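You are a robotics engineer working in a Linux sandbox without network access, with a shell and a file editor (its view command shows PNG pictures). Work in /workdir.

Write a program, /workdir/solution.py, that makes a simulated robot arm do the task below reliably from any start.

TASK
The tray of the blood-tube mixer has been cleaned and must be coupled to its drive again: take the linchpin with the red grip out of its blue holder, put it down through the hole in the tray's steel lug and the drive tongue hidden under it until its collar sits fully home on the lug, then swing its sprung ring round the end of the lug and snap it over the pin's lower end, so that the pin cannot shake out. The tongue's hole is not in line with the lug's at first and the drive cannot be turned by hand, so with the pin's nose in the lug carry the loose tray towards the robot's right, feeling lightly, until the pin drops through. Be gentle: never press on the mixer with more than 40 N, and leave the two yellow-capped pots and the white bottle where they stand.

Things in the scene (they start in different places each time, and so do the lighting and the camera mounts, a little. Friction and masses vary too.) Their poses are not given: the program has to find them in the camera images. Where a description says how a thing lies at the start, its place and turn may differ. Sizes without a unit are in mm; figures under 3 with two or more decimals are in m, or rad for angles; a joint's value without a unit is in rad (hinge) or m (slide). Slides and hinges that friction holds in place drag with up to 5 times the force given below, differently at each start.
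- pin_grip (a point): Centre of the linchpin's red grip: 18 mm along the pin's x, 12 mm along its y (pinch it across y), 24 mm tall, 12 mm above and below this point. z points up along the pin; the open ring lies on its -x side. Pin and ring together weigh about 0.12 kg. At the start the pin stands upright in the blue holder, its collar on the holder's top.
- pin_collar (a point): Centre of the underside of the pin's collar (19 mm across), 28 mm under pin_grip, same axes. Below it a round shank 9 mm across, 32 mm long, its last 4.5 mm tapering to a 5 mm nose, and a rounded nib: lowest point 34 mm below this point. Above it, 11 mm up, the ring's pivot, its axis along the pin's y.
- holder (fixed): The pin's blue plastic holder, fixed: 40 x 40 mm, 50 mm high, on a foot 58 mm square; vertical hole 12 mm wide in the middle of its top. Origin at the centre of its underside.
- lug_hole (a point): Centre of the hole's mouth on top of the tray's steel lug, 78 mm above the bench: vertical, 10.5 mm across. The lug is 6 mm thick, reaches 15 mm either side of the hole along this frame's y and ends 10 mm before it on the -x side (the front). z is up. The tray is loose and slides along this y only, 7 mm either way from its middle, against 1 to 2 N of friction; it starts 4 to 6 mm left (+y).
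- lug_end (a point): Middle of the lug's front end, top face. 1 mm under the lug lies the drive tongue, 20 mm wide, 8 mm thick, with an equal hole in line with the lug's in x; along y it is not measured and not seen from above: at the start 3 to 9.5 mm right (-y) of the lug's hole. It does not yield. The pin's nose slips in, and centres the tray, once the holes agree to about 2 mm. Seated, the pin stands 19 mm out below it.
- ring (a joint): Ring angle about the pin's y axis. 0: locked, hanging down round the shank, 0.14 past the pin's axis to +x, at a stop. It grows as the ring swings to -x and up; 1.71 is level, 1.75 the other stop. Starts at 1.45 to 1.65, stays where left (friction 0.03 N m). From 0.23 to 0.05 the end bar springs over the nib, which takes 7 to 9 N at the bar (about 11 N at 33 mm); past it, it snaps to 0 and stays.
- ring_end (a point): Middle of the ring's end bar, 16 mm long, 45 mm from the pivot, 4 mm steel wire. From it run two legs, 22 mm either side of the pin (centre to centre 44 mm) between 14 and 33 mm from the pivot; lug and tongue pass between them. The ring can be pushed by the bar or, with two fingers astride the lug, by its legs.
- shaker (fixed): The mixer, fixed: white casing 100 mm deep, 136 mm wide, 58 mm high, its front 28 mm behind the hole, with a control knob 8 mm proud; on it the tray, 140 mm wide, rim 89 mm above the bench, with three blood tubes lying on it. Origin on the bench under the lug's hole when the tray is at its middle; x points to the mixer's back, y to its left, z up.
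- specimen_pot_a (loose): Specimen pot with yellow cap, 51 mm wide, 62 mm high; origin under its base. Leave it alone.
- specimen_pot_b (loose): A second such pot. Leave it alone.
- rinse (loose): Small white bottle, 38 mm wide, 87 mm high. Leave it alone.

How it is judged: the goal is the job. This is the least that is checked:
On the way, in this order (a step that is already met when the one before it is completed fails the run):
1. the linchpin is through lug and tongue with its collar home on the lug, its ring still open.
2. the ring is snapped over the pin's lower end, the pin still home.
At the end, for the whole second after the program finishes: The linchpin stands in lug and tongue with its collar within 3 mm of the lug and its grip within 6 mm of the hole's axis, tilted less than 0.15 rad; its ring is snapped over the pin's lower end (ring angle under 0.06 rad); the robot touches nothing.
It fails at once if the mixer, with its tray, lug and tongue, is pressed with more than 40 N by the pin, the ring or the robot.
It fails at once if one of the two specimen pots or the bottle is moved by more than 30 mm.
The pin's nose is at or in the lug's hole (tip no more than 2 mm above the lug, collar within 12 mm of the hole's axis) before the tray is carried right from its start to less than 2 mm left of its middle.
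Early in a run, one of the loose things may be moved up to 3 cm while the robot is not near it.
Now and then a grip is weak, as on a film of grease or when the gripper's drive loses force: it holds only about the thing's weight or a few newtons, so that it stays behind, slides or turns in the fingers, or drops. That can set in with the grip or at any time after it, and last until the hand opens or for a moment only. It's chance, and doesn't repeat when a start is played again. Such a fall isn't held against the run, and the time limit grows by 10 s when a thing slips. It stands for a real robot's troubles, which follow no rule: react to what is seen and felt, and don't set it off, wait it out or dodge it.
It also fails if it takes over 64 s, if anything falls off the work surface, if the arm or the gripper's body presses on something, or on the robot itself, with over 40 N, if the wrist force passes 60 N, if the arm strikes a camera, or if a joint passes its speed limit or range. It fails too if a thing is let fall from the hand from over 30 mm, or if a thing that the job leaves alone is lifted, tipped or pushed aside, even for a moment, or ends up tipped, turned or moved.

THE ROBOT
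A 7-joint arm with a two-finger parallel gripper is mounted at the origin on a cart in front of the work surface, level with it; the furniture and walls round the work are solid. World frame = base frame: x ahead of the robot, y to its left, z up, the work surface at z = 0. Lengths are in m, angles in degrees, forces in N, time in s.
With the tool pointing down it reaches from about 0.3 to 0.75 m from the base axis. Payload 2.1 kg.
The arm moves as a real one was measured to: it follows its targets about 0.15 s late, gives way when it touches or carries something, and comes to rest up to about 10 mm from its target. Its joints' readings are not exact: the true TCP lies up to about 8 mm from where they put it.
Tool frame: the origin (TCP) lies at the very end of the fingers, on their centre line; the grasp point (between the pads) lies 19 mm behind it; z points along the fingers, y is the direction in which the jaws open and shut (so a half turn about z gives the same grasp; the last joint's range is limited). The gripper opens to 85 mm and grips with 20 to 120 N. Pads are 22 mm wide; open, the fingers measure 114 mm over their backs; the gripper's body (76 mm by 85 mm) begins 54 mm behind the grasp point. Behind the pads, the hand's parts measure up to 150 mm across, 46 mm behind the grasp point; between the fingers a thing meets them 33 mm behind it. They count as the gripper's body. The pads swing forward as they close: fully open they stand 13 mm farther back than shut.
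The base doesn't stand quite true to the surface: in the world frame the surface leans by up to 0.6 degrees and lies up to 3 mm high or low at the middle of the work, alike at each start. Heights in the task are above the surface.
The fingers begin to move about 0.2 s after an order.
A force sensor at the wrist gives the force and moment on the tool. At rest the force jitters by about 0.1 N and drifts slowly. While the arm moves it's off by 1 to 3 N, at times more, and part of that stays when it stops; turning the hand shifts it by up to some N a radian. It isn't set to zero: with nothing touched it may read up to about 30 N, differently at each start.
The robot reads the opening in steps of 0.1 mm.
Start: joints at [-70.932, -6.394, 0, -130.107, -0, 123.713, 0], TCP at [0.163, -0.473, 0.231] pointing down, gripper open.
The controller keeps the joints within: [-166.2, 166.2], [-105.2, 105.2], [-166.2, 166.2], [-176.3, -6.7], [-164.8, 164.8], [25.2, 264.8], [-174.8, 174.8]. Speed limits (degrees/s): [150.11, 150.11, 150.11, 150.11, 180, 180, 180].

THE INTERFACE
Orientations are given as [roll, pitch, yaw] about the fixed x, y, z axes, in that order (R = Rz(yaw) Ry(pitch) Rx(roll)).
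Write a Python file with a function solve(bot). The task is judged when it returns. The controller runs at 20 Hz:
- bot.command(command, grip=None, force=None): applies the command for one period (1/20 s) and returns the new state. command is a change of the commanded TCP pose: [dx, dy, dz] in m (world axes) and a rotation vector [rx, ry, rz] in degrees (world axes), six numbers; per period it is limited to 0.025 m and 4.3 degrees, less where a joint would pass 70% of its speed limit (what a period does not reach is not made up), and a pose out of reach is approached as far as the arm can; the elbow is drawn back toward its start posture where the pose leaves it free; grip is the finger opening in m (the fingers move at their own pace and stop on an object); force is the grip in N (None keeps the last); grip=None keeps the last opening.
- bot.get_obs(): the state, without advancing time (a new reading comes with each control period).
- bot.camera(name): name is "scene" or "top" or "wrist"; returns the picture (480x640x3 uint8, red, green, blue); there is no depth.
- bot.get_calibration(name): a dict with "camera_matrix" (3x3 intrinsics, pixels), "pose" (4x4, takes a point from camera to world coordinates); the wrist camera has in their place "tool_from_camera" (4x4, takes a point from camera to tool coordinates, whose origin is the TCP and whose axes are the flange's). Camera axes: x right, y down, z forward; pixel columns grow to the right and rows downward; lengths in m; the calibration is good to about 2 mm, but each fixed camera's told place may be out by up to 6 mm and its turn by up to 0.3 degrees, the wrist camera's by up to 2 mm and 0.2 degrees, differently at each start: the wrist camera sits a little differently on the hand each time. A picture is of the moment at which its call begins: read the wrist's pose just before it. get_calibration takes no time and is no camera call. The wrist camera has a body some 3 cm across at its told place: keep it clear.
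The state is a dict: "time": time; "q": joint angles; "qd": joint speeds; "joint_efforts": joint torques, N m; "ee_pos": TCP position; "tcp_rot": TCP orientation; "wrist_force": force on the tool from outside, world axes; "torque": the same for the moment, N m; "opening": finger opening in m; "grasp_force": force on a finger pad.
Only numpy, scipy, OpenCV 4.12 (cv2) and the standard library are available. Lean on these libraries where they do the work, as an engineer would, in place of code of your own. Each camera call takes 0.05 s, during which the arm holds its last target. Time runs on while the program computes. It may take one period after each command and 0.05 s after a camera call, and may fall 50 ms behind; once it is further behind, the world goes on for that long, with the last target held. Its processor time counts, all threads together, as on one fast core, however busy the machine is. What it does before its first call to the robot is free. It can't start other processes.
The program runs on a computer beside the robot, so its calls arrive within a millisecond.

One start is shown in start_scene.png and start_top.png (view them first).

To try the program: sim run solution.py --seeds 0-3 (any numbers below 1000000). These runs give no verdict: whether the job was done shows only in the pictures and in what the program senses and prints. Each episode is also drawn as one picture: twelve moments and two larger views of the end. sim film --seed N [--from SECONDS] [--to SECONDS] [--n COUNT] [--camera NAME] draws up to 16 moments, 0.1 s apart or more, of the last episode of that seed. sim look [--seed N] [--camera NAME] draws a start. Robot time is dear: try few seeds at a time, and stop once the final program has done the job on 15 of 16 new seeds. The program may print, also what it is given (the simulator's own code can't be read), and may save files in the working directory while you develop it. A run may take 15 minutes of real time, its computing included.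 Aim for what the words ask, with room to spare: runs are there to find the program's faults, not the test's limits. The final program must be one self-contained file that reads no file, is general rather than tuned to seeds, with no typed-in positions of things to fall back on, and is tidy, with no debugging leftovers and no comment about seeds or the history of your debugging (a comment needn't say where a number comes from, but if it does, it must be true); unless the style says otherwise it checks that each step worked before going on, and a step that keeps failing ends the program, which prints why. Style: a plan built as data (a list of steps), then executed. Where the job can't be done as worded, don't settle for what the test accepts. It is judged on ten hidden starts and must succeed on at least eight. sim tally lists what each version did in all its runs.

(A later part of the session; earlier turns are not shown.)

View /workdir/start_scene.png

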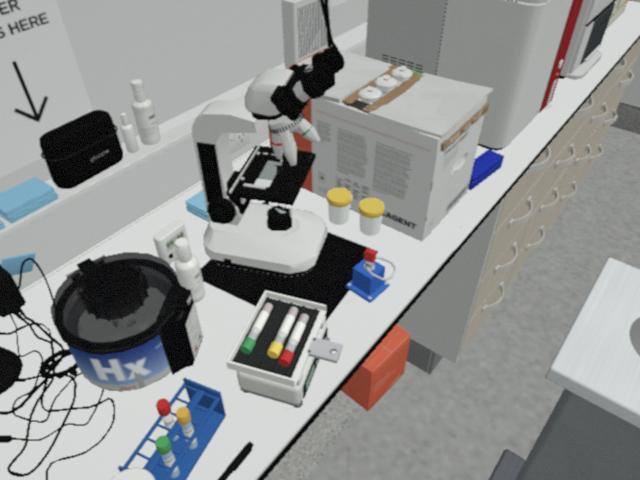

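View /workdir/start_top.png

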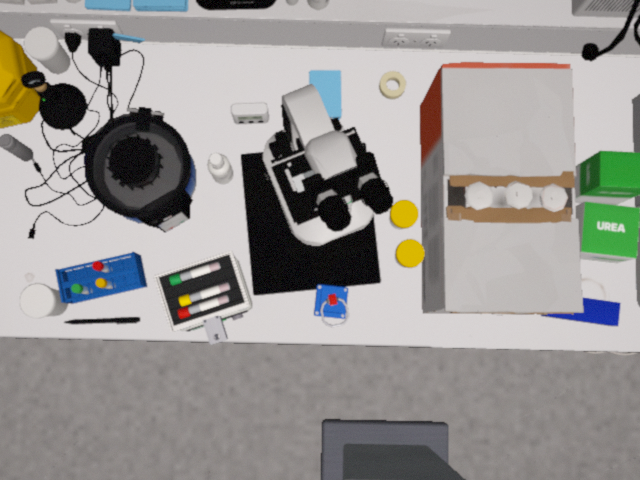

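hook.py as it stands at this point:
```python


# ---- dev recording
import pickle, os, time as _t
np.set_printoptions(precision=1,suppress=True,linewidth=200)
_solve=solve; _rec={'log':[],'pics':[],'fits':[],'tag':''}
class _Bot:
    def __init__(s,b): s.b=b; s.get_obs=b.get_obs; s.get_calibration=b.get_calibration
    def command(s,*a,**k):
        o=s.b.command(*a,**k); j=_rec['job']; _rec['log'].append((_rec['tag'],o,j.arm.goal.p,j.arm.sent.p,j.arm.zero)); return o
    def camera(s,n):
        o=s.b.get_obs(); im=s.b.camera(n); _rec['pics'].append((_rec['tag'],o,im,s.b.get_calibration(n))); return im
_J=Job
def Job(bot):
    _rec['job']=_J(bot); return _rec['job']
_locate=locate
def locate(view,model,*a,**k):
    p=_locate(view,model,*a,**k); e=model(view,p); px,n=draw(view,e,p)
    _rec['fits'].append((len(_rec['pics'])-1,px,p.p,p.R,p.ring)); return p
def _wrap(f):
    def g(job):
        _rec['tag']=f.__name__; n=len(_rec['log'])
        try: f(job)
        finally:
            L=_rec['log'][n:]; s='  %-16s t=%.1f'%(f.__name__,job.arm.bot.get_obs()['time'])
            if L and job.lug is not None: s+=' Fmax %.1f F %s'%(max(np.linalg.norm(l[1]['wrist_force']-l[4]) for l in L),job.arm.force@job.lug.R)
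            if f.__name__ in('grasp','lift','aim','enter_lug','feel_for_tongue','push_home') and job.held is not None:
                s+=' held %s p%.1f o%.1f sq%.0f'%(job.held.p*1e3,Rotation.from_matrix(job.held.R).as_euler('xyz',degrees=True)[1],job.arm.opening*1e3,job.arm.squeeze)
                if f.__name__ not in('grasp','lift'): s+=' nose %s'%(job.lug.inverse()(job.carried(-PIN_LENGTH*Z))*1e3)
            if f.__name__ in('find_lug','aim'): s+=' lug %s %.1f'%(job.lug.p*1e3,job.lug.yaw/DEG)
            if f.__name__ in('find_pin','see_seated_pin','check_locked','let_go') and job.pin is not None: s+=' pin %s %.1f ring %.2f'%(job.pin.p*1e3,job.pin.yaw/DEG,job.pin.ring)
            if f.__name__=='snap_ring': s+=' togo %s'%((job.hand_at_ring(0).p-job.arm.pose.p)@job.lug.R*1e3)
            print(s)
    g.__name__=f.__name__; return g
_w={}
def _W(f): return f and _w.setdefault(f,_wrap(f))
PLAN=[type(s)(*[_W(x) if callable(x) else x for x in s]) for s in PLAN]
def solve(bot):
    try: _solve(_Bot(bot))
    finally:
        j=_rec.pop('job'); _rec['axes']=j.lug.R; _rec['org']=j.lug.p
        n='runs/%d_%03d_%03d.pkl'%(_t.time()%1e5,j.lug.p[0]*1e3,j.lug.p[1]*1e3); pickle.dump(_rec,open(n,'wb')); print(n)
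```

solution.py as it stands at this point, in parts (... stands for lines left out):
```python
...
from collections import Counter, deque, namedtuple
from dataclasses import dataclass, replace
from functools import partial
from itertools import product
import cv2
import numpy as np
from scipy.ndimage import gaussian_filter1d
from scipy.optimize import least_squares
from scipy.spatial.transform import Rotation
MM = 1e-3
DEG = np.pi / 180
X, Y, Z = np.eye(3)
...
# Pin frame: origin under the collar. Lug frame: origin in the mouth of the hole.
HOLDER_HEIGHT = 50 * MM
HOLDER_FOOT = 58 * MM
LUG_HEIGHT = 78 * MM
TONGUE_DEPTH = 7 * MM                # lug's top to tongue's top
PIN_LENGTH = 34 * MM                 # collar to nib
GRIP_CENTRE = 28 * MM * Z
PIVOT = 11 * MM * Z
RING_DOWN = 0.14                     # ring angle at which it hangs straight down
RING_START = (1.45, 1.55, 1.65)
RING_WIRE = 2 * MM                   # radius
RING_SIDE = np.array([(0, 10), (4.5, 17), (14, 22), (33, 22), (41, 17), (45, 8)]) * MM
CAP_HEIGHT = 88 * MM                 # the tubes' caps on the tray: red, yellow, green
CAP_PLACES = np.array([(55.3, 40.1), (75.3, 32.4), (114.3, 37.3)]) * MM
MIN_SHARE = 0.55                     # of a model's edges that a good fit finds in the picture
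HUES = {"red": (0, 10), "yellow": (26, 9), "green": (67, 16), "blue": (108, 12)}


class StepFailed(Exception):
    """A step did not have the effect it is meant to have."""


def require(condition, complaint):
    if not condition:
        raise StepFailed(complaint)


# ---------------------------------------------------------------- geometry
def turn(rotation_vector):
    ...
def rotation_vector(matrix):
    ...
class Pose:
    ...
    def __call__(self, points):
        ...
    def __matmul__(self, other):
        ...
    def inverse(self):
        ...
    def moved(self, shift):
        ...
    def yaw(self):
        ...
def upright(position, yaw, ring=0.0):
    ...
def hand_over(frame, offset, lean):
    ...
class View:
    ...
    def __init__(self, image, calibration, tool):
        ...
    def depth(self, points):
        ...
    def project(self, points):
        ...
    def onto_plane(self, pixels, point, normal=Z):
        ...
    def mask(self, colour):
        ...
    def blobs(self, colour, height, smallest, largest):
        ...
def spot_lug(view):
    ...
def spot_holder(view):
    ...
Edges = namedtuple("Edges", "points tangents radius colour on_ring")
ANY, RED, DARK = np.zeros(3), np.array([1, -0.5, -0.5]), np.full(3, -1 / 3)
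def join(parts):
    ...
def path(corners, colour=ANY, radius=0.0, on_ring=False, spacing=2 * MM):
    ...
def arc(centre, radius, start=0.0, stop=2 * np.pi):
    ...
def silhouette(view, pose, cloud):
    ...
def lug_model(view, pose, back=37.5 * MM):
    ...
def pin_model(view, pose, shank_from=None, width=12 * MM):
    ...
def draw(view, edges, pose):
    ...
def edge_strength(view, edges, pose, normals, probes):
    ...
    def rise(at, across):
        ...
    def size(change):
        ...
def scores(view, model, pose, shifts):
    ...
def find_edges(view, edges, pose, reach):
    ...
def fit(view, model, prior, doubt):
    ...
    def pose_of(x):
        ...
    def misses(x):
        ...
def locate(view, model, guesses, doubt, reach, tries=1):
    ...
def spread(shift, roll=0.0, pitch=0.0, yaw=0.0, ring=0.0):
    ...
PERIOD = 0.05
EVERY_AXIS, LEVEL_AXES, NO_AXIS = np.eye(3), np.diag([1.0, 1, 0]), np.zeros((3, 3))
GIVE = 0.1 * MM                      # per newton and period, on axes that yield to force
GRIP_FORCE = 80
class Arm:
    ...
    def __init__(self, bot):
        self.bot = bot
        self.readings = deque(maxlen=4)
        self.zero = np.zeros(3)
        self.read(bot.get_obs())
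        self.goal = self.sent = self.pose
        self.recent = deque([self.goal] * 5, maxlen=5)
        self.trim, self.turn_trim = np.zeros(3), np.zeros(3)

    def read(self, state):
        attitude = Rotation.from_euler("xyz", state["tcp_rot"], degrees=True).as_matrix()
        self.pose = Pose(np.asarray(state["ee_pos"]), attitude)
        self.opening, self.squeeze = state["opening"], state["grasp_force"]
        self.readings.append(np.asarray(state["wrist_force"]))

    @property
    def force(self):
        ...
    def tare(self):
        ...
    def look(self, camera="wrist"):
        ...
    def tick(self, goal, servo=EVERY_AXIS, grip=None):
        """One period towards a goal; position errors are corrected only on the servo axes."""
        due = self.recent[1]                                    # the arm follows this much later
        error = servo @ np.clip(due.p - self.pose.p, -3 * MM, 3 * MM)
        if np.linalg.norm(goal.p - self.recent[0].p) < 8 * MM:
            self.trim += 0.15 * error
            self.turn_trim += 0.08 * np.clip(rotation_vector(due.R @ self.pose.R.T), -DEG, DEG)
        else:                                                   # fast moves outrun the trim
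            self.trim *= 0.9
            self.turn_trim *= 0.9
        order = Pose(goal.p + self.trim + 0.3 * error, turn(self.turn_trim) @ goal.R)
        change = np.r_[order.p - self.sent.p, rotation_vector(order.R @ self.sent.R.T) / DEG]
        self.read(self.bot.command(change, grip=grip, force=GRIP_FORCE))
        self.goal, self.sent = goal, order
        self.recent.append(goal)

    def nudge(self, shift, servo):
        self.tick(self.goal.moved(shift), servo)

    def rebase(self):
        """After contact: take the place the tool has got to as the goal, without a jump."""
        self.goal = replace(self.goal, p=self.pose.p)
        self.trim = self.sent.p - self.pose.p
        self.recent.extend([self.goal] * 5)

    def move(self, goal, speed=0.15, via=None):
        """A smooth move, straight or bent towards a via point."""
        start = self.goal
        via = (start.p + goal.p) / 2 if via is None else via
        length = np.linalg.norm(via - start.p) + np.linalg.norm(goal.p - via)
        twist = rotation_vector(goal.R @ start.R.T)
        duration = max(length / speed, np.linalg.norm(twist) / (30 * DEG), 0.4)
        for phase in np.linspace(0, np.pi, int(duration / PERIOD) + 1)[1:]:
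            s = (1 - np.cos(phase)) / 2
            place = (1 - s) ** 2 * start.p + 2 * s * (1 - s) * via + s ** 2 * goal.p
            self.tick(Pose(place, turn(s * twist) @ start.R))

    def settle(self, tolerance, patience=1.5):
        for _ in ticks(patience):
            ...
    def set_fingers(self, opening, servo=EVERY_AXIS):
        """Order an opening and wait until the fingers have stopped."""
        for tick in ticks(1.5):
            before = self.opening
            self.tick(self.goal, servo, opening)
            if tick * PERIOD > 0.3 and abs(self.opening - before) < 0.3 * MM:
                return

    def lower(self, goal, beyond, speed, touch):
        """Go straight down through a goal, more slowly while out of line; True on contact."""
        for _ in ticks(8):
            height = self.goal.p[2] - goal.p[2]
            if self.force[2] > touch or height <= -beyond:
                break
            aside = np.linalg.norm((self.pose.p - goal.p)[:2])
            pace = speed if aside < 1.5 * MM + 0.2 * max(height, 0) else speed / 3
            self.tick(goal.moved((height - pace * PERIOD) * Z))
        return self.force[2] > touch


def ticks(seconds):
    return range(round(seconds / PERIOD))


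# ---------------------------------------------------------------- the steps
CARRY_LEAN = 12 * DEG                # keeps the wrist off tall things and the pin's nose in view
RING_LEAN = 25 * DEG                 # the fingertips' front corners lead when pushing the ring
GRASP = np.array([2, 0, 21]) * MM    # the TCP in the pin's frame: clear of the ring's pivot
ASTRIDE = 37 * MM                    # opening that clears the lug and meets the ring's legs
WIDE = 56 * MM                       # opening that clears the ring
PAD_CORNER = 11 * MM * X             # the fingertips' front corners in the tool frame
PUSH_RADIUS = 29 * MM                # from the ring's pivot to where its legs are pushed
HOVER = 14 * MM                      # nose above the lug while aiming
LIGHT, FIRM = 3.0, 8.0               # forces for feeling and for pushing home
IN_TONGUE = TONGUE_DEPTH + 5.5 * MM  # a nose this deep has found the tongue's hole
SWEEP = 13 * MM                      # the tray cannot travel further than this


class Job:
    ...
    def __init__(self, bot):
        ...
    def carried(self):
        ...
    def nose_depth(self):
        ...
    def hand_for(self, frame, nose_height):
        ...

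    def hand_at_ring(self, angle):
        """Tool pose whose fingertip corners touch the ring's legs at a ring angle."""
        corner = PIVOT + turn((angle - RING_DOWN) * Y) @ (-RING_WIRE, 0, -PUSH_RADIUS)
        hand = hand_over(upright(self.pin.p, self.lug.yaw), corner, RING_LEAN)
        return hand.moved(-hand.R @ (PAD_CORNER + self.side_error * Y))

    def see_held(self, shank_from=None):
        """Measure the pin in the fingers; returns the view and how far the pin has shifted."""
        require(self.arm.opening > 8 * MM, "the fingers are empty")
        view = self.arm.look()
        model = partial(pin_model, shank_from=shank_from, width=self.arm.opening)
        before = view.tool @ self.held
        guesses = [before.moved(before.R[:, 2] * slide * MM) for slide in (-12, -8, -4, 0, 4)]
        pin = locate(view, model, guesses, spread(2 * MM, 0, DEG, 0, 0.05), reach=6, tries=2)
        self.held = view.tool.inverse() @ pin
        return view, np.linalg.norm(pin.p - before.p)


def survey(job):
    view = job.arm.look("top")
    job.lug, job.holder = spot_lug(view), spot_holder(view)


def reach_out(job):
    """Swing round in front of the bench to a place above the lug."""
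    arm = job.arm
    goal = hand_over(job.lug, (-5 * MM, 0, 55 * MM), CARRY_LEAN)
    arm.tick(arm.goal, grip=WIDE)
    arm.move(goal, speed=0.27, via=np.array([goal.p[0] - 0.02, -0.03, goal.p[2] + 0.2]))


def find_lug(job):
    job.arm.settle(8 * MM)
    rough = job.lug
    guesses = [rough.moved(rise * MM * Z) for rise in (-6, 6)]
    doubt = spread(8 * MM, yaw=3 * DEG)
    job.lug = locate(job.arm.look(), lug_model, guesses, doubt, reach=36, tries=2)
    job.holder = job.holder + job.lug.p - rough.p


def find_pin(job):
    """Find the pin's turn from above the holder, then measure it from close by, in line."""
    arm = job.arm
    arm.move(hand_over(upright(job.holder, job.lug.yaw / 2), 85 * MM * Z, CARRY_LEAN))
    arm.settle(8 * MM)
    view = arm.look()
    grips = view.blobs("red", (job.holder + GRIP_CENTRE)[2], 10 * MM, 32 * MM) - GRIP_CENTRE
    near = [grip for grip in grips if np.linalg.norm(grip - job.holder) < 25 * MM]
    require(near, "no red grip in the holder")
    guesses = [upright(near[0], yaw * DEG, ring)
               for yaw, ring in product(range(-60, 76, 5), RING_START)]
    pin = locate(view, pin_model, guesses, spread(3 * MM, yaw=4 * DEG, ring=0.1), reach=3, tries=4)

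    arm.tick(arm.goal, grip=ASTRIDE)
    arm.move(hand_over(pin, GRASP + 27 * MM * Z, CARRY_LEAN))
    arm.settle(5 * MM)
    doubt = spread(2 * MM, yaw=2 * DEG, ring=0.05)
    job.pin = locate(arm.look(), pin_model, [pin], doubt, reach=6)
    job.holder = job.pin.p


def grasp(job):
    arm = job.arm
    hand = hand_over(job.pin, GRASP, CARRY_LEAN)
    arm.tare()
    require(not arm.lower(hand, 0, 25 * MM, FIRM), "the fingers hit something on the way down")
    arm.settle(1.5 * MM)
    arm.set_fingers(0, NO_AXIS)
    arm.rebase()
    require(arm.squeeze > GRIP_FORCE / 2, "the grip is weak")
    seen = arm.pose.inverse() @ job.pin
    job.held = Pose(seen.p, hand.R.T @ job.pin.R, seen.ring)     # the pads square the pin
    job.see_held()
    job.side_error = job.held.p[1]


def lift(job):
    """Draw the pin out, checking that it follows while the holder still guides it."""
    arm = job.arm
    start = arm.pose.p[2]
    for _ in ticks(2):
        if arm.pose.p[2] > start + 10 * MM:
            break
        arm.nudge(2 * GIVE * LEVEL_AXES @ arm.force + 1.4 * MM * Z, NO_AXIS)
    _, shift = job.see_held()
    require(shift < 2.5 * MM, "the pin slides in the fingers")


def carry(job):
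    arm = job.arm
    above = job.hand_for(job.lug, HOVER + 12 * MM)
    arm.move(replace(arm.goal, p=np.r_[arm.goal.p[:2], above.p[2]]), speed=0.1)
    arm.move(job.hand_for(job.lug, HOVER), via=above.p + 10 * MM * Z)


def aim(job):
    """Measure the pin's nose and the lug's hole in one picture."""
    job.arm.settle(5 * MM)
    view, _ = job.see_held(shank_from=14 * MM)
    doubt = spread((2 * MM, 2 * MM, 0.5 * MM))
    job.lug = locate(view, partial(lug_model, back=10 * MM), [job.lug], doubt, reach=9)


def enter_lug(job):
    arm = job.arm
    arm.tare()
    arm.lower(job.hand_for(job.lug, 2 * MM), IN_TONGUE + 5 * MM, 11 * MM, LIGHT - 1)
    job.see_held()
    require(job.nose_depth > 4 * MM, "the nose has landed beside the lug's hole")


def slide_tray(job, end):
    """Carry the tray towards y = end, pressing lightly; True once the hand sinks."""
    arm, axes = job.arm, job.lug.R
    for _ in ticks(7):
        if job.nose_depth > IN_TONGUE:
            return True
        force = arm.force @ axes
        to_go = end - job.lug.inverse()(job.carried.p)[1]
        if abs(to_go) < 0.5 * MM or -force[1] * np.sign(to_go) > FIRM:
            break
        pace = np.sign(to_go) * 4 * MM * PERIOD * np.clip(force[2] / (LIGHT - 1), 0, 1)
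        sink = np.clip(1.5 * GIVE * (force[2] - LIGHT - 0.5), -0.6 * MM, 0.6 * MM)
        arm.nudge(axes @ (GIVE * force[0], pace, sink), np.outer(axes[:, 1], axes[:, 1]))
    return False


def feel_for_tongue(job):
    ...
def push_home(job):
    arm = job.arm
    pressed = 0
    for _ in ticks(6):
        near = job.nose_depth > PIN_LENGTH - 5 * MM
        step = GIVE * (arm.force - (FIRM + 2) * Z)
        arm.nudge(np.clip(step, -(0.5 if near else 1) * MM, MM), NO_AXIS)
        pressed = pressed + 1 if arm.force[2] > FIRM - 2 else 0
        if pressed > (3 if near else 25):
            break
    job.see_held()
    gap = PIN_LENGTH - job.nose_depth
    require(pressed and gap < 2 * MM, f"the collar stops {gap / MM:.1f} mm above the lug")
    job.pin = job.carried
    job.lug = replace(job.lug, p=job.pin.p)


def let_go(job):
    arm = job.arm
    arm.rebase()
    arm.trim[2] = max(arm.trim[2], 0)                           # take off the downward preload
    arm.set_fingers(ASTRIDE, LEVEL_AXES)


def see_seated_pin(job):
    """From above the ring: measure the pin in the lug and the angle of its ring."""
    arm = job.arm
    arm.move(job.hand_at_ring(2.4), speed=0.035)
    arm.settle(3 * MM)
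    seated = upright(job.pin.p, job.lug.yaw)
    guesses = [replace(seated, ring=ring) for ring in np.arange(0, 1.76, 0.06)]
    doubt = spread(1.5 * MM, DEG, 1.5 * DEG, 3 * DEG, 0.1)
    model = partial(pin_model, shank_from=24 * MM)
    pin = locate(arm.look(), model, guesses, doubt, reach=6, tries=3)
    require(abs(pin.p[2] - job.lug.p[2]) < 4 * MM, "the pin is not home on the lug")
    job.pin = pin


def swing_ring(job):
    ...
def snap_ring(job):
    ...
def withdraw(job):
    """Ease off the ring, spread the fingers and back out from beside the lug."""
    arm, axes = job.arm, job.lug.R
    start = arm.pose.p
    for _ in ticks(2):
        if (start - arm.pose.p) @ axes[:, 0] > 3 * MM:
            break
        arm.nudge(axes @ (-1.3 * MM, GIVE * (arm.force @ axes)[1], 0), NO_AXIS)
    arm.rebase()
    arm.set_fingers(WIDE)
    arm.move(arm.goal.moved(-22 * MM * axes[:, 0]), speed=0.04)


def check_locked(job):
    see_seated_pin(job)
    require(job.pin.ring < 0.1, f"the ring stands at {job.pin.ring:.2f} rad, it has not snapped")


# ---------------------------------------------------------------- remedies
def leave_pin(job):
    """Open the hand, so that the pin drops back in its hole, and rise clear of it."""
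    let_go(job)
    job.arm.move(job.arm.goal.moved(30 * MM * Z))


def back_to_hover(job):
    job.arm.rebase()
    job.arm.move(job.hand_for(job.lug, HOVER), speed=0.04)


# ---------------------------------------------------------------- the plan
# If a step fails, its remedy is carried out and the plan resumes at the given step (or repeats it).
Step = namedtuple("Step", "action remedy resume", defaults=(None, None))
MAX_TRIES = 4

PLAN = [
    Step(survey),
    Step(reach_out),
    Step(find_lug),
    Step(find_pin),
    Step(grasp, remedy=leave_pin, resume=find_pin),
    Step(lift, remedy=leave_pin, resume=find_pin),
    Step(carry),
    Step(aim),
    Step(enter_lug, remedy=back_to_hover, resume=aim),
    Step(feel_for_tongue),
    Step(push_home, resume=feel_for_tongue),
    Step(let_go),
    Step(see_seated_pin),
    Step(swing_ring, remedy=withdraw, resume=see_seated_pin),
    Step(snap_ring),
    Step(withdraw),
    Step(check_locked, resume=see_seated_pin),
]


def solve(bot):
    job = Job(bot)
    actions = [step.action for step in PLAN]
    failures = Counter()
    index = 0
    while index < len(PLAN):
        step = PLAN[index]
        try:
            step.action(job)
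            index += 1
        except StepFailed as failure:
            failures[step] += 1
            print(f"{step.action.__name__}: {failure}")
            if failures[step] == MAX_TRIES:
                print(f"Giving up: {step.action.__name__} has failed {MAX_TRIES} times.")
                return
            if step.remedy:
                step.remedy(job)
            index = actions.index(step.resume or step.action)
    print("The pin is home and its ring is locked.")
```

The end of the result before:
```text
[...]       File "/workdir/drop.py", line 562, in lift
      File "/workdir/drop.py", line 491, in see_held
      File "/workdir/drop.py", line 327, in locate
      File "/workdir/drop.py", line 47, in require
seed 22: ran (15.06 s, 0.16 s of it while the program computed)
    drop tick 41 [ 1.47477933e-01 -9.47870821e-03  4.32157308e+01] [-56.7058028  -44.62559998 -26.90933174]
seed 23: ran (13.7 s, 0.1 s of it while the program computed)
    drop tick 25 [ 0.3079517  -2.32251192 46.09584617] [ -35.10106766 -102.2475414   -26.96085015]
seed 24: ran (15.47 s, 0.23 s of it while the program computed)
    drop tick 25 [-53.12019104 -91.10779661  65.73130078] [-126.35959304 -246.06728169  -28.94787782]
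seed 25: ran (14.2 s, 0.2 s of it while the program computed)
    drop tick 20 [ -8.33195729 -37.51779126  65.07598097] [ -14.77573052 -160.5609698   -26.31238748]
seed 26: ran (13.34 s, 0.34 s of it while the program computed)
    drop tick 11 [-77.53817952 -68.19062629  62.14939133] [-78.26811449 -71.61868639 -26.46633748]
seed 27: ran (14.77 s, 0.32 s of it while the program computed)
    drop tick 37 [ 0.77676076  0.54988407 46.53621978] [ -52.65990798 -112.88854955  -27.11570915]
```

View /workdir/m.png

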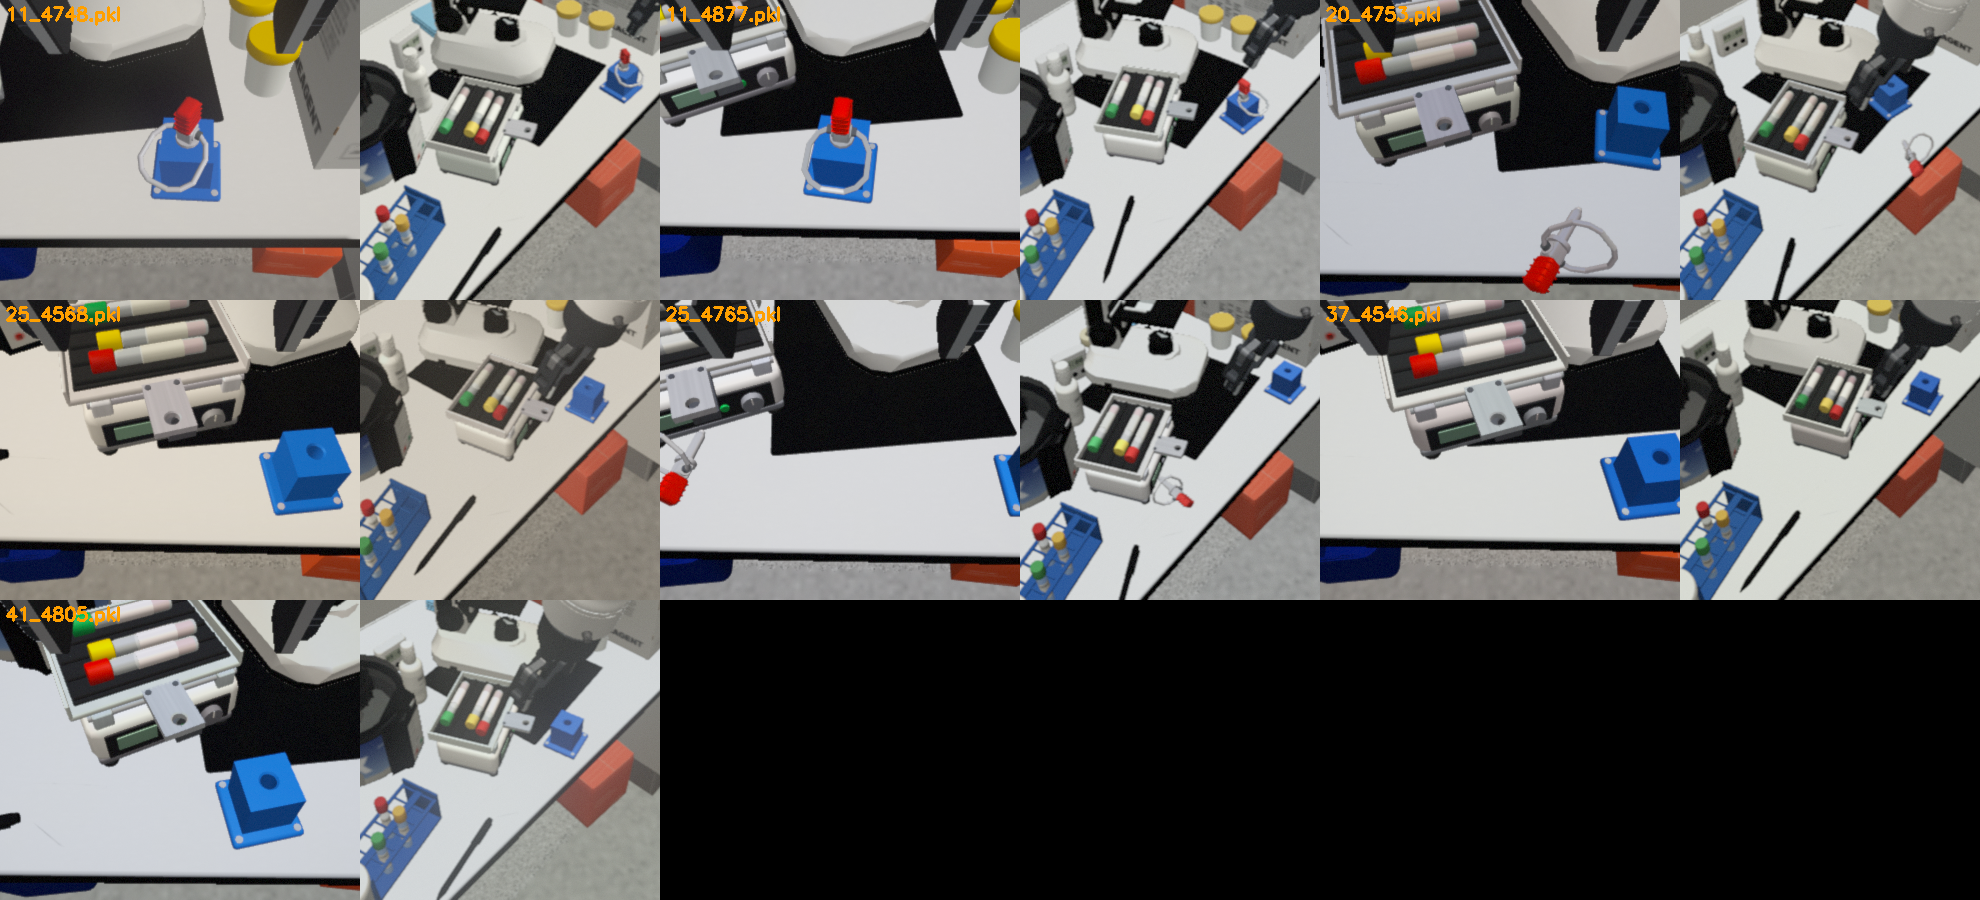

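```bash
cd /workdir; python3 - <<'E'
s=open('part1.py').read()
s=s.replace('''def require(''','''class PinLost(StepFailed):
    """The fingers have closed on nothing while they should be holding the pin."""


def require(''')
open('part1.py','w').write(s)

s=open('part2.py').read()
def rep(a,b):
    global s
    assert s.count(a)==1,(s.count(a),a); s=s.replace(a,b)
def between(a,b,new):
    global s
    i=s.index(a); j=s.index(b,i) if b else len(s); s=s[:i]+new+s[j:]
rep('''        self.zero = np.zeros(3)
''','''        self.zero = np.zeros(3)
        self.holding = False         # the fingers are meant to be on the pin
        self.weakened = False        # their squeeze has dropped since the pin was last seen
''')
rep('''        self.readings.append(np.asarray(state["wrist_force"]))
''','''        self.readings.append(np.asarray(state["wrist_force"]))
        self.weakened |= self.holding and self.squeeze < GRIP_FORCE / 2
''')
rep('''        self.recent.append(goal)

''','''        self.recent.append(goal)
        if self.holding and self.opening < 6 * MM:
            self.holding = False
            raise PinLost("the pin has slipped out of the fingers")

''')
rep('''    def move(self, goal, speed=0.15, via=None):
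        """A smooth move, straight or bent towards a via point."""''','''    def move(self, goal, speed=0.15, via=None, touch=np.inf):
        """A smooth move, straight or bent towards a via point; it ends early on a touch below."""''')
rep('''            self.tick(Pose(place, turn(s * twist) @ start.R))
''','''            self.tick(Pose(place, turn(s * twist) @ start.R))
            if self.force[2] > touch:
                return
''')
rep("ASTRIDE = 37","NARROW = 30 * MM                     # opening for coming down round the grip\nASTRIDE = 37")
rep("HOVER = 14 * MM ","HOVER = 12 * MM ")
between("    def see_held(","def survey",'''    def see_held(self, shank_from=None):
        """Measure the pin in the fingers; returns the view and how far the pin has shifted."""
        arm = self.arm
        view = arm.look()
        model = partial(pin_model, shank_from=shank_from, width=arm.opening)
        before = view.tool @ self.held
        pin, share = fit(view, model, before, spread(MM, pitch=DEG if shank_from else 0, ring=0.03))
        if arm.weakened or share < GOOD_SHARE or np.linalg.norm(pin.p - before.p) > 1.5 * MM:
            doubt = spread(2 * MM, pitch=2 * DEG, ring=0.05)
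            pin = locate(view, model, slipped_guesses(view, before), doubt, reach=3, tries=4)
        self.held = view.tool.inverse() @ pin
        arm.weakened = False
        return view, np.linalg.norm(pin.p - before.p)


def slipped_guesses(view, before):
    """Poses of a pin that has slid and turned between the pads to where its red is now seen."""
    centre, along_fingers = before(GRIP_CENTRE), view.tool.R[:, 2]
    rows, columns = np.nonzero(view.mask("red"))
    between_pads = np.abs(columns - view.project(centre)[0]) < 15
    between_pads &= np.abs(rows - view.project(centre)[1]) < 80
    require(between_pads.sum() > 200, "the pin is not seen between the fingers")
    pixel = columns[between_pads].mean(), rows[between_pads].mean()
    guesses = []
    for slide, pitch in product(range(-8, 21, 4), range(-30, 31, 5)):
        grip = view.onto_plane(pixel, centre + slide * MM * along_fingers, along_fingers)
        axes = before.R @ turn(pitch * DEG * Y)
        guesses.append(Pose(grip - axes @ GRIP_CENTRE, axes, before.ring))
    return guesses


''')
rep('''    goal = hand_over(job.lug, (-5 * MM, 0, 55 * MM), CARRY_LEAN)
    arm.tick(arm.goal, grip=WIDE)
    arm.move(goal, speed=0.27, via=np.array([goal.p[0] - 0.02, -0.03, goal.p[2] + 0.2]))''','''    arm.tick(arm.goal, grip=NARROW)
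    arm.move(hand_over(job.lug, (10 * MM, 0, 55 * MM), CARRY_LEAN), speed=0.27, via=SWING_VIA)''')
rep("CARRY_LEAN = 12","SWING_VIA = np.array([0.39, 0, 0.33])  # bends the first move round the arm's own base\nCARRY_LEAN = 12")
rep('''    arm.tick(arm.goal, grip=ASTRIDE)
    arm.move(hand_over(pin''','''    arm.move(hand_over(pin''')
rep('''    arm.settle(1.5 * MM)
''','''    arm.settle(2 * MM, patience=1.0)
''')
rep('''    require(arm.squeeze > GRIP_FORCE / 2, "the grip is weak")
''','''    require(8 * MM < arm.opening < 14 * MM, "the fingers are not on the pin's grip")
    require(arm.squeeze > GRIP_FORCE / 2, "the grip is weak")
    arm.holding, arm.weakened = True, False
''')
between("def lift(","def slide_tray",'''def lift(job):
    """Draw the pin up, yielding sideways, and check that it follows while the holder guides it."""
    arm = job.arm
    start = arm.pose.p[2]
    for _ in ticks(2):
        if arm.pose.p[2] > start + 15 * MM:
            break
        arm.nudge(2 * GIVE * LEVEL_AXES @ arm.force + 1.4 * MM * Z, NO_AXIS)
        require(not arm.weakened, "the grip has gone weak")
    _, shift = job.see_held()
    require(shift < 2.5 * MM, "the pin slides in the fingers")


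def carry(job):
    arm = job.arm
    above = job.hand_for(job.lug, HOVER + 12 * MM)
    arm.move(replace(arm.goal, p=np.r_[arm.goal.p[:2], above.p[2]]), speed=0.1)
    arm.move(job.hand_for(job.lug, HOVER), via=above.p + 10 * MM * Z, touch=FIRM)


def aim(job):
    """Measure the pin's nose and the lug's hole in one picture."""
    arm = job.arm
    arm.settle(5 * MM, patience=0.6)
    view, shift = job.see_held(shank_from=14 * MM)
    doubt = spread((2 * MM, 2 * MM, 0.5 * MM))
    job.lug = locate(view, partial(lug_model, back=10 * MM), [job.lug], doubt, reach=9)
    if shift > 2.5 * MM:
        arm.move(job.hand_for(job.lug, np.clip(-job.nose_depth, HOVER / 2, HOVER)), speed=0.04)


def enter_lug(job):
    """Lower the nose into the lug's hole until it touches the tongue, or passes through."""
    arm = job.arm
    mouth = job.hand_for(job.lug, 0)
    arm.tare()
    if not arm.lower(mouth, 4 * MM, 12 * MM, LIGHT):
        arm.lower(mouth, IN_TONGUE + 2 * MM, 5 * MM, LIGHT - 1)
    job.see_held()
    require(job.nose_depth > 4 * MM, "the nose has landed beside the lug's hole")


''')
between("    job.pin = job.carried\n","def see_seated_pin",'''    job.lug = replace(job.lug, p=job.carried.p)


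def let_go(job):
    """Open the hand round the pin in the lug; the tray now lies where the hand has carried it."""
    arm = job.arm
    job.lug = replace(job.lug, p=np.r_[job.carried.p[:2], job.lug.p[2]])
    job.pin = job.lug
    arm.release(ASTRIDE)


''')
rep('''    def lower(self''','''    def release(self, opening):
        self.holding = False
        self.rebase()
        self.trim[2] = max(self.trim[2], 0)                     # take off any downward preload
        self.set_fingers(opening, LEVEL_AXES)

    def lower(self''')
rep('''    require(abs(pin.p[2] - job.lug.p[2]) < 4 * MM, "the pin is not home on the lug")''','''    require(pin.p[2] - job.lug.p[2] < 2 * MM, "the pin is not home on the lug")''')
rep('''    """Ease off the ring, spread the fingers and back out from beside the lug."""''','''    """Ease off the ring and spread the fingers, so that they can rise past it."""''')
rep('''    arm.move(arm.goal.moved(-22 * MM * axes[:, 0]), speed=0.04)
''','')
between("# ---------------------------------------------------------------- remedies",None,'''# ---------------------------------------------------------------- remedies
def put_back(job):
    """Lower the pin in its holder again, if it is still held, open the hand and rise."""
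    arm = job.arm
    arm.rebase()
    if arm.holding:
        arm.holding = False
        arm.lower(hand_over(job.pin, GRASP, CARRY_LEAN), 0, 25 * MM, LIGHT + 1)
    rise_empty(job)


def rise_empty(job):
    job.arm.release(NARROW)
    job.arm.move(job.arm.goal.moved(30 * MM * Z))


def back_to_hover(job):
    job.arm.rebase()
    job.arm.move(job.hand_for(job.lug, HOVER), speed=0.04)


def press_pin(job):
    """Press the standing pin home with shut fingertips on top of its grip."""
    arm = job.arm
    on_top = hand_over(job.lug, GRIP_TOP, CARRY_LEAN)
    above = on_top.moved(15 * MM * Z)
    arm.move(above, speed=0.04, via=np.r_[arm.goal.p[:2], above.p[2]])
    arm.set_fingers(0)
    arm.tare()
    arm.lower(on_top, 3 * MM, 10 * MM, FIRM - 2)
    arm.rebase()
    arm.move(above, speed=0.04)
    arm.set_fingers(WIDE)


# ---------------------------------------------------------------- the plan
# When a step fails, a remedy is carried out and the plan resumes at the step named with it;
# without one, the step is repeated. `if_lost` applies when the pin has left the fingers.
Recovery = namedtuple("Recovery", "remedy resume", defaults=(None, None))
Step = namedtuple("Step", "action if_failed if_lost", defaults=(Recovery(), None))
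MAX_TRIES = 4

REGRASP = Recovery(put_back, resume=find_pin)
AIM_AGAIN = Recovery(back_to_hover, resume=aim)
TRY_HOLDER = Recovery(rise_empty, resume=find_pin)              # it may have fallen back in
TRY_LUG = Recovery(let_go, resume=see_seated_pin)               # it may have fallen home

PLAN = [
    Step(survey),
    Step(reach_out),
    Step(find_lug),
    Step(find_pin),
    Step(grasp, REGRASP),
    Step(lift, REGRASP),
    Step(carry, if_lost=TRY_HOLDER),
    Step(aim, AIM_AGAIN, if_lost=TRY_LUG),
    Step(enter_lug, AIM_AGAIN, if_lost=TRY_LUG),
    Step(feel_for_tongue, if_lost=TRY_LUG),
    Step(push_home, Recovery(resume=feel_for_tongue), if_lost=TRY_LUG),
    Step(let_go),
    Step(see_seated_pin, Recovery(press_pin)),
    Step(swing_ring, Recovery(withdraw, resume=see_seated_pin)),
    Step(snap_ring),
    Step(withdraw),
    Step(check_locked, Recovery(resume=see_seated_pin)),
]


def solve(bot):
    job = Job(bot)
    actions = [step.action for step in PLAN]
    failures = Counter()
    index, remedy = 0, None
    while index < len(PLAN):
        step = PLAN[index]
        try:
            if remedy:
                remedy(job)
            step.action(job)
            index, remedy = index + 1, None
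        except StepFailed as failure:
            name = step.action.__name__
            failures[name] += 1
            print(f"{name}: {failure}")
            if failures[name] == MAX_TRIES:
                print(f"Giving up: {name} has failed {MAX_TRIES} times.")
                return
            remedy, resume = (isinstance(failure, PinLost) and step.if_lost) or step.if_failed
            index = actions.index(resume or step.action)
    print("The pin is home and its ring is locked.")
''')
open('part2.py','w').write(s)
s=open('part1.py').read()
rep("PIVOT = 11","GRIP_TOP = 40 * MM * Z\nPIVOT = 11")
rep("MIN_SHARE = 0.55                     # of a model's edges that a good fit finds in the picture","MIN_SHARE, GOOD_SHARE = 0.55, 0.7    # of a model's edges, found in the picture by a fit")
open('part1.py','w').write(s)
s=open('hook.py').read()
rep("PLAN=[type(s)(*[_W(x) if callable(x) else x for x in s]) for s in PLAN]","PLAN=[Step(_W(s.action),*[r and Recovery(*map(_W,r)) for r in s[1:]]) for s in PLAN]\n_fit=fit\ndef fit(*a):\n    r=_fit(*a); _rec.setdefault('shares',[]).append((_rec['tag'],len(_rec['pics']),r[1])); return r")
rep("            print(s)","            sh=[x[2] for x in _rec.get('shares',[]) if x[1]==len(_rec['pics']) and x[0]==f.__name__]\n            if sh: s+=' sh '+','.join('%.2f'%x for x in sh)\n            if any(l[1]['grasp_force']<40 and .008<l[1]['opening']<.013 for l in L[8 if f.__name__=='let_go' else 0:]) and f.__name__!='grasp': s+=' WEAK'\n            print(s)")
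open('hook.py','w').write(s)
E
cat part1.py part2.py > solution.py; cat solution.py hook.py > dev.py; sim run dev.py --seeds 20-23 | grep -v -e survey -e reach_out -e drawn
```

```text
seed 20: ran (31.56 s, 0.61 s of it while the program computed)
  peaks (forces smoothed over 0.04 s; joint_speed as a share of its limit): {'wrist_N': 13.97, 'joint_speed': 0.4}
  printed:
      find_lug         t=4.3 Fmax 8.3 F [ 4.7 -6.4  1.4] lug [475.  369.4  84.7] 22.9 sh 0.88,0.88
      find_pin         t=7.7 Fmax 8.9 F [ 5.5 -5.1  1.2] pin [455.3 137.3  56.9] -24.3 ring 1.36 sh 0.88
      grasp            t=9.8 Fmax 5.2 F [-0.2  0.   1. ] held [-7.3 -0.9 19.2] p-10.2 o9.8 sq79 sh 0.86,0.88,0.88,0.77,0.78
      lift             t=10.9 Fmax 4.8 F [-1.6  0.2 -1.6] held [-7.3 -0.9 19.6] p-10.2 o9.8 sq79 sh 0.78
      carry            t=13.1 Fmax 2.8 F [-1.  -0.7 -1.2]
      aim              t=13.6 Fmax 2.0 F [-0.8 -0.9 -0.9] held [-7.2 -0.8 20.1] p-11.2 o9.8 sq79 nose [-0.8  0.8 11.2] lug [475.2 369.3  85.2] 22.9 sh 0.76,0.84
      enter_lug        t=16.2 Fmax 2.3 F [-0.5  0.1  2.3] held [-7.2 -0.9 20.2] p-11.2 o9.8 sq79 nose [ 0.3  0.2 -8.8] sh 0.76
      feel_for_tongue  t=18.2 Fmax 6.3 F [ 0.9 -0.1  0.1] held [-7.4 -0.9 20. ] p-11.2 o9.8 sq79 nose [ -1.   -7.8 -12.4] sh 0.81
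      push_home        t=20.3 Fmax 7.3 F [-1.4 -0.1  7.2] held [-7.3 -0.8 20. ] p-11.2 o9.8 sq80 nose [  0.  -0. -34.] sh 0.79
      let_go           t=20.8 Fmax 7.8 F [-0.  -0.2  1.1] pin [477.4 362.4  85.4] 22.9 ring 0.00
      see_seated_pin   t=22.2 Fmax 1.9 F [0.1 0.  0.8] pin [476.  363.2  84.9] 23.9 ring 1.49 sh 0.82,0.81,0.82
      swing_ring       t=24.2 Fmax 3.5 F [-3.   1.6 -0.7]
      snap_ring        t=26.8 Fmax 13.1 F [-13.   -0.4   0.3] togo [-4.1 -1.2 -0.9]
      withdraw         t=28.2 Fmax 14.2 F [ 0.3 -0.2 -0.4]
      check_locked     t=30.3 Fmax 0.8 F [-0.1  0.1 -0.2] pin [475.9 364.   85. ] 21.7 ring -0.01 sh 0.91,0.80,0.89
    The pin is home and its ring is locked.
    runs/21100_477_362.pkl
seed 21: ran (30.57 s, 0.62 s of it while the program computed)
  peaks (forces smoothed over 0.04 s; joint_speed as a share of its limit): {'wrist_N': 11.86, 'joint_speed': 0.43}
  printed:
      find_lug         t=4.2 Fmax 7.3 F [-3.7  5.5 -0.5] lug [391.4 365.9  82.7] 15.4 sh 0.87,0.88
      find_pin         t=7.3 Fmax 8.3 F [-3.2  5.6 -0.8] pin [453.8 125.1  56.3] -8.5 ring 1.58 sh 0.89
      grasp            t=9.4 Fmax 4.3 F [-0.2 -0.  -1. ] held [-6.6 -0.9 19.7] p-11.0 o9.8 sq79 sh 0.92,0.89,0.71,0.90,0.89
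      lift             t=10.5 Fmax 4.8 F [-1.8  0.4 -1.4] held [-6.6 -0.9 20.1] p-11.0 o9.8 sq79 sh 0.86
      carry            t=12.8 Fmax 2.9 F [-0.4  0.2 -1.3]
      aim              t=13.1 Fmax 1.2 F [-0.3 -0.1 -1.2] held [-6.5 -0.9 20.2] p-11.4 o9.8 sq79 nose [-1.1  0.1 11.4] lug [391.7 366.1  83.3] 15.4 sh 0.88,0.88
      enter_lug        t=16.0 Fmax 2.2 F [-0.3 -0.   2.2] held [-6.5 -0.9 20.4] p-11.4 o9.8 sq79 nose [ 0.4 -0.  -8.5] sh 0.86
      feel_for_tongue  t=17.6 Fmax 6.1 F [0.6 0.7 0.6] held [-6.5 -1.  20.2] p-11.4 o9.8 sq79 nose [ -0.7  -5.2 -12.4] sh 0.87
      push_home        t=19.5 Fmax 8.8 F [-2.1 -0.8  8.5] held [-6.4 -0.9 20.4] p-11.4 o9.8 sq80 nose [  0.1  -0.  -34. ] sh 0.89
      let_go           t=20.0 Fmax 9.7 F [ 0.2 -0.1  1.3] pin [393.2 362.3  83.6] 15.4 ring 0.00
      see_seated_pin   t=21.5 Fmax 2.2 F [ 0.2 -0.2  1.1] pin [391.9 362.4  83.5] 16.1 ring 1.60 sh 0.87,0.89,0.58
      swing_ring       t=23.4 Fmax 3.3 F [-2.7 -0.  -0.3]
      snap_ring        t=25.8 Fmax 13.3 F [-13.1  -0.1  -1.9] togo [-3.1  0.  -1.5]
      withdraw         t=27.2 Fmax 11.1 F [-0.1  0.2  0.2]
      check_locked     t=29.3 Fmax 0.8 F [-0.1  0.2 -0. ] pin [391.6 362.5  83.7] 15.6 ring -0.00 sh 0.95,0.88,0.95
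    The pin is home and its ring is locked.
    runs/21095_393_362.pkl
seed 22: ran (28.61 s, 0.56 s of it while the program computed)
  peaks (forces smoothed over 0.04 s; joint_speed as a share of its limit): {'wrist_N': 13.57, 'joint_speed': 0.32}
  printed:
      find_lug         t=4.3 Fmax 16.4 F [ -5.4  -6.6 -13.5] lug [480.9 359.1  83.2] 25.2 sh 0.92,0.98
      find_pin         t=6.4 Fmax 17.1 F [ -6.   -6.3 -13.8] pin [448.1 294.9  57.3] 3.3 ring 1.42 sh 0.84
      grasp            t=8.4 Fmax 4.2 F [-0.5  0.4  0.8] held [-6.8 -1.  18.9] p-10.2 o10.0 sq80 sh 0.83,0.83,0.83,0.68,0.83
      lift             t=9.5 Fmax 4.6 F [-1.3 -0.7 -1.8] held [-6.7 -0.9 19.3] p-10.2 o10.0 sq79 sh 0.75
      carry            t=10.8 Fmax 3.3 F [ 0.4 -0.1 -1.2]
      aim              t=11.2 Fmax 2.9 F [ 0.5  0.  -1.3] held [-7.  -1.  19.5] p-11.5 o10.0 sq79 nose [ 3.2 -1.4  9.5] lug [480.7 359.2  83.9] 25.2 sh 0.79,0.91
      enter_lug        t=14.6 Fmax 2.2 F [-0.9 -0.1  2.1] held [-6.9 -1.1 19.5] p-11.5 o10.0 sq79 nose [-0.   0.1 -8.4] sh 0.85
      feel_for_tongue  t=15.5 Fmax 3.2 F [-0.7  0.3  1.4] held [-6.9 -1.1 19.4] p-11.5 o10.0 sq79 nose [  0.1  -2.3 -12.8] sh 0.80
      push_home        t=17.2 Fmax 10.7 F [-4.3 -1.1  9.7] held [-7.1 -1.1 18.8] p-11.5 o10.0 sq81 nose [  0.    0.1 -34. ] sh 0.85
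      let_go           t=17.7 Fmax 12.0 F [-0.1 -0.2  1.2] pin [481.8 357.   85.2] 25.2 ring 0.00
      see_seated_pin   t=19.2 Fmax 2.4 F [-0.3 -0.1  1.2] pin [480.3 357.9  84.3] 25.1 ring 1.47 sh 0.86,0.91,0.87
      swing_ring       t=21.1 Fmax 2.4 F [-1.7  0.1 -0.7]
      snap_ring        t=23.7 Fmax 13.3 F [-13.3  -0.2   1.1] togo [-2.7  0.  -1. ]
      withdraw         t=25.3 Fmax 13.7 F [ 0.  -0.2  0.1]
      check_locked     t=27.3 Fmax 0.9 F [0.3 0.3 0.1] pin [480.5 358.2  84.1] 25.1 ring -0.02 sh 0.91,0.85,0.82
    The pin is home and its ring is locked.
    runs/21094_481_357.pkl
seed 23: ran (29.46 s, 0.81 s of it while the program computed)
  peaks (forces smoothed over 0.04 s; joint_speed as a share of its limit): {'wrist_N': 13.73, 'joint_speed': 0.51}
  printed:
      find_lug         t=4.1 Fmax 14.5 F [-9.7 10.2 -1.2] lug [457.2 320.1  84.8] 15.6 sh 0.81,0.81
      find_pin         t=6.4 Fmax 15.5 F [-8.8 10.5 -1. ] pin [450.5 212.   58.5] 3.6 ring 1.40 sh 0.86
      grasp            t=8.4 Fmax 4.9 F [-0.4 -0.1  0.7] held [-6.6 -1.  19.7] p-11.1 o9.8 sq80 sh 0.86,0.83,0.75,0.84,0.83
      lift             t=9.5 Fmax 4.3 F [-1.4 -0.6 -1.7] held [-6.7 -1.  19.8] p-11.1 o9.8 sq80 sh 0.77
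      carry            t=10.9 Fmax 3.9 F [ 0.2 -0.1 -2.3] WEAK
      aim              t=12.0 Fmax 2.2 F [-0.8 -0.5 -1.2] held [-5.6 -1.2 24. ] p-6.9 o9.3 sq81 nose [ 0.6 -2.6 10.1] lug [457.2 320.5  85.4] 15.6 sh 0.89,0.90,0.89,0.90,0.90,0.82
      enter_lug        t=13.9 Fmax 3.4 F [ 0.4 -0.6  3.3] held [-5.5 -1.3 24. ] p-6.9 o9.3 sq82 nose [-0.8 -0.5 -7.9] sh 0.87
      feel_for_tongue  t=15.9 Fmax 6.6 F [0.6 0.8 0.3] held [-5.6 -1.3 23.9] p-6.9 o9.3 sq81 nose [ -0.5  -6.3 -12.5] sh 0.84
      push_home        t=18.0 Fmax 7.4 F [-0.7 -0.5  7.3] held [-5.5 -1.3 23.8] p-6.9 o9.3 sq82 nose [  0.    0.1 -34. ] sh 0.91
      let_go           t=18.5 Fmax 7.9 F [0.  0.3 1.5] pin [457.9 315.3  86.6] 15.6 ring 0.00
      see_seated_pin   t=20.1 Fmax 2.1 F [0.1 0.2 1.3] pin [456.1 316.3  85.7] 15.4 ring 1.48 sh 0.91,0.90,0.91
      swing_ring       t=22.1 Fmax 2.3 F [-1.9 -0.3 -0.1]
      snap_ring        t=24.7 Fmax 13.2 F [-13.2  -0.7   0.6] togo [-3.3 -0.  -0.8]
      withdraw         t=26.2 Fmax 13.9 F [-0.1  0.3  0.1]
      check_locked     t=28.2 Fmax 0.7 F [ 0.1 -0.1 -0.1] pin [456.9 316.5  85.6] 16.0 ring -0.02 sh 0.90,0.86,0.87
    The pin is home and its ring is locked.
    runs/21096_457_315.pkl
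4 run
```

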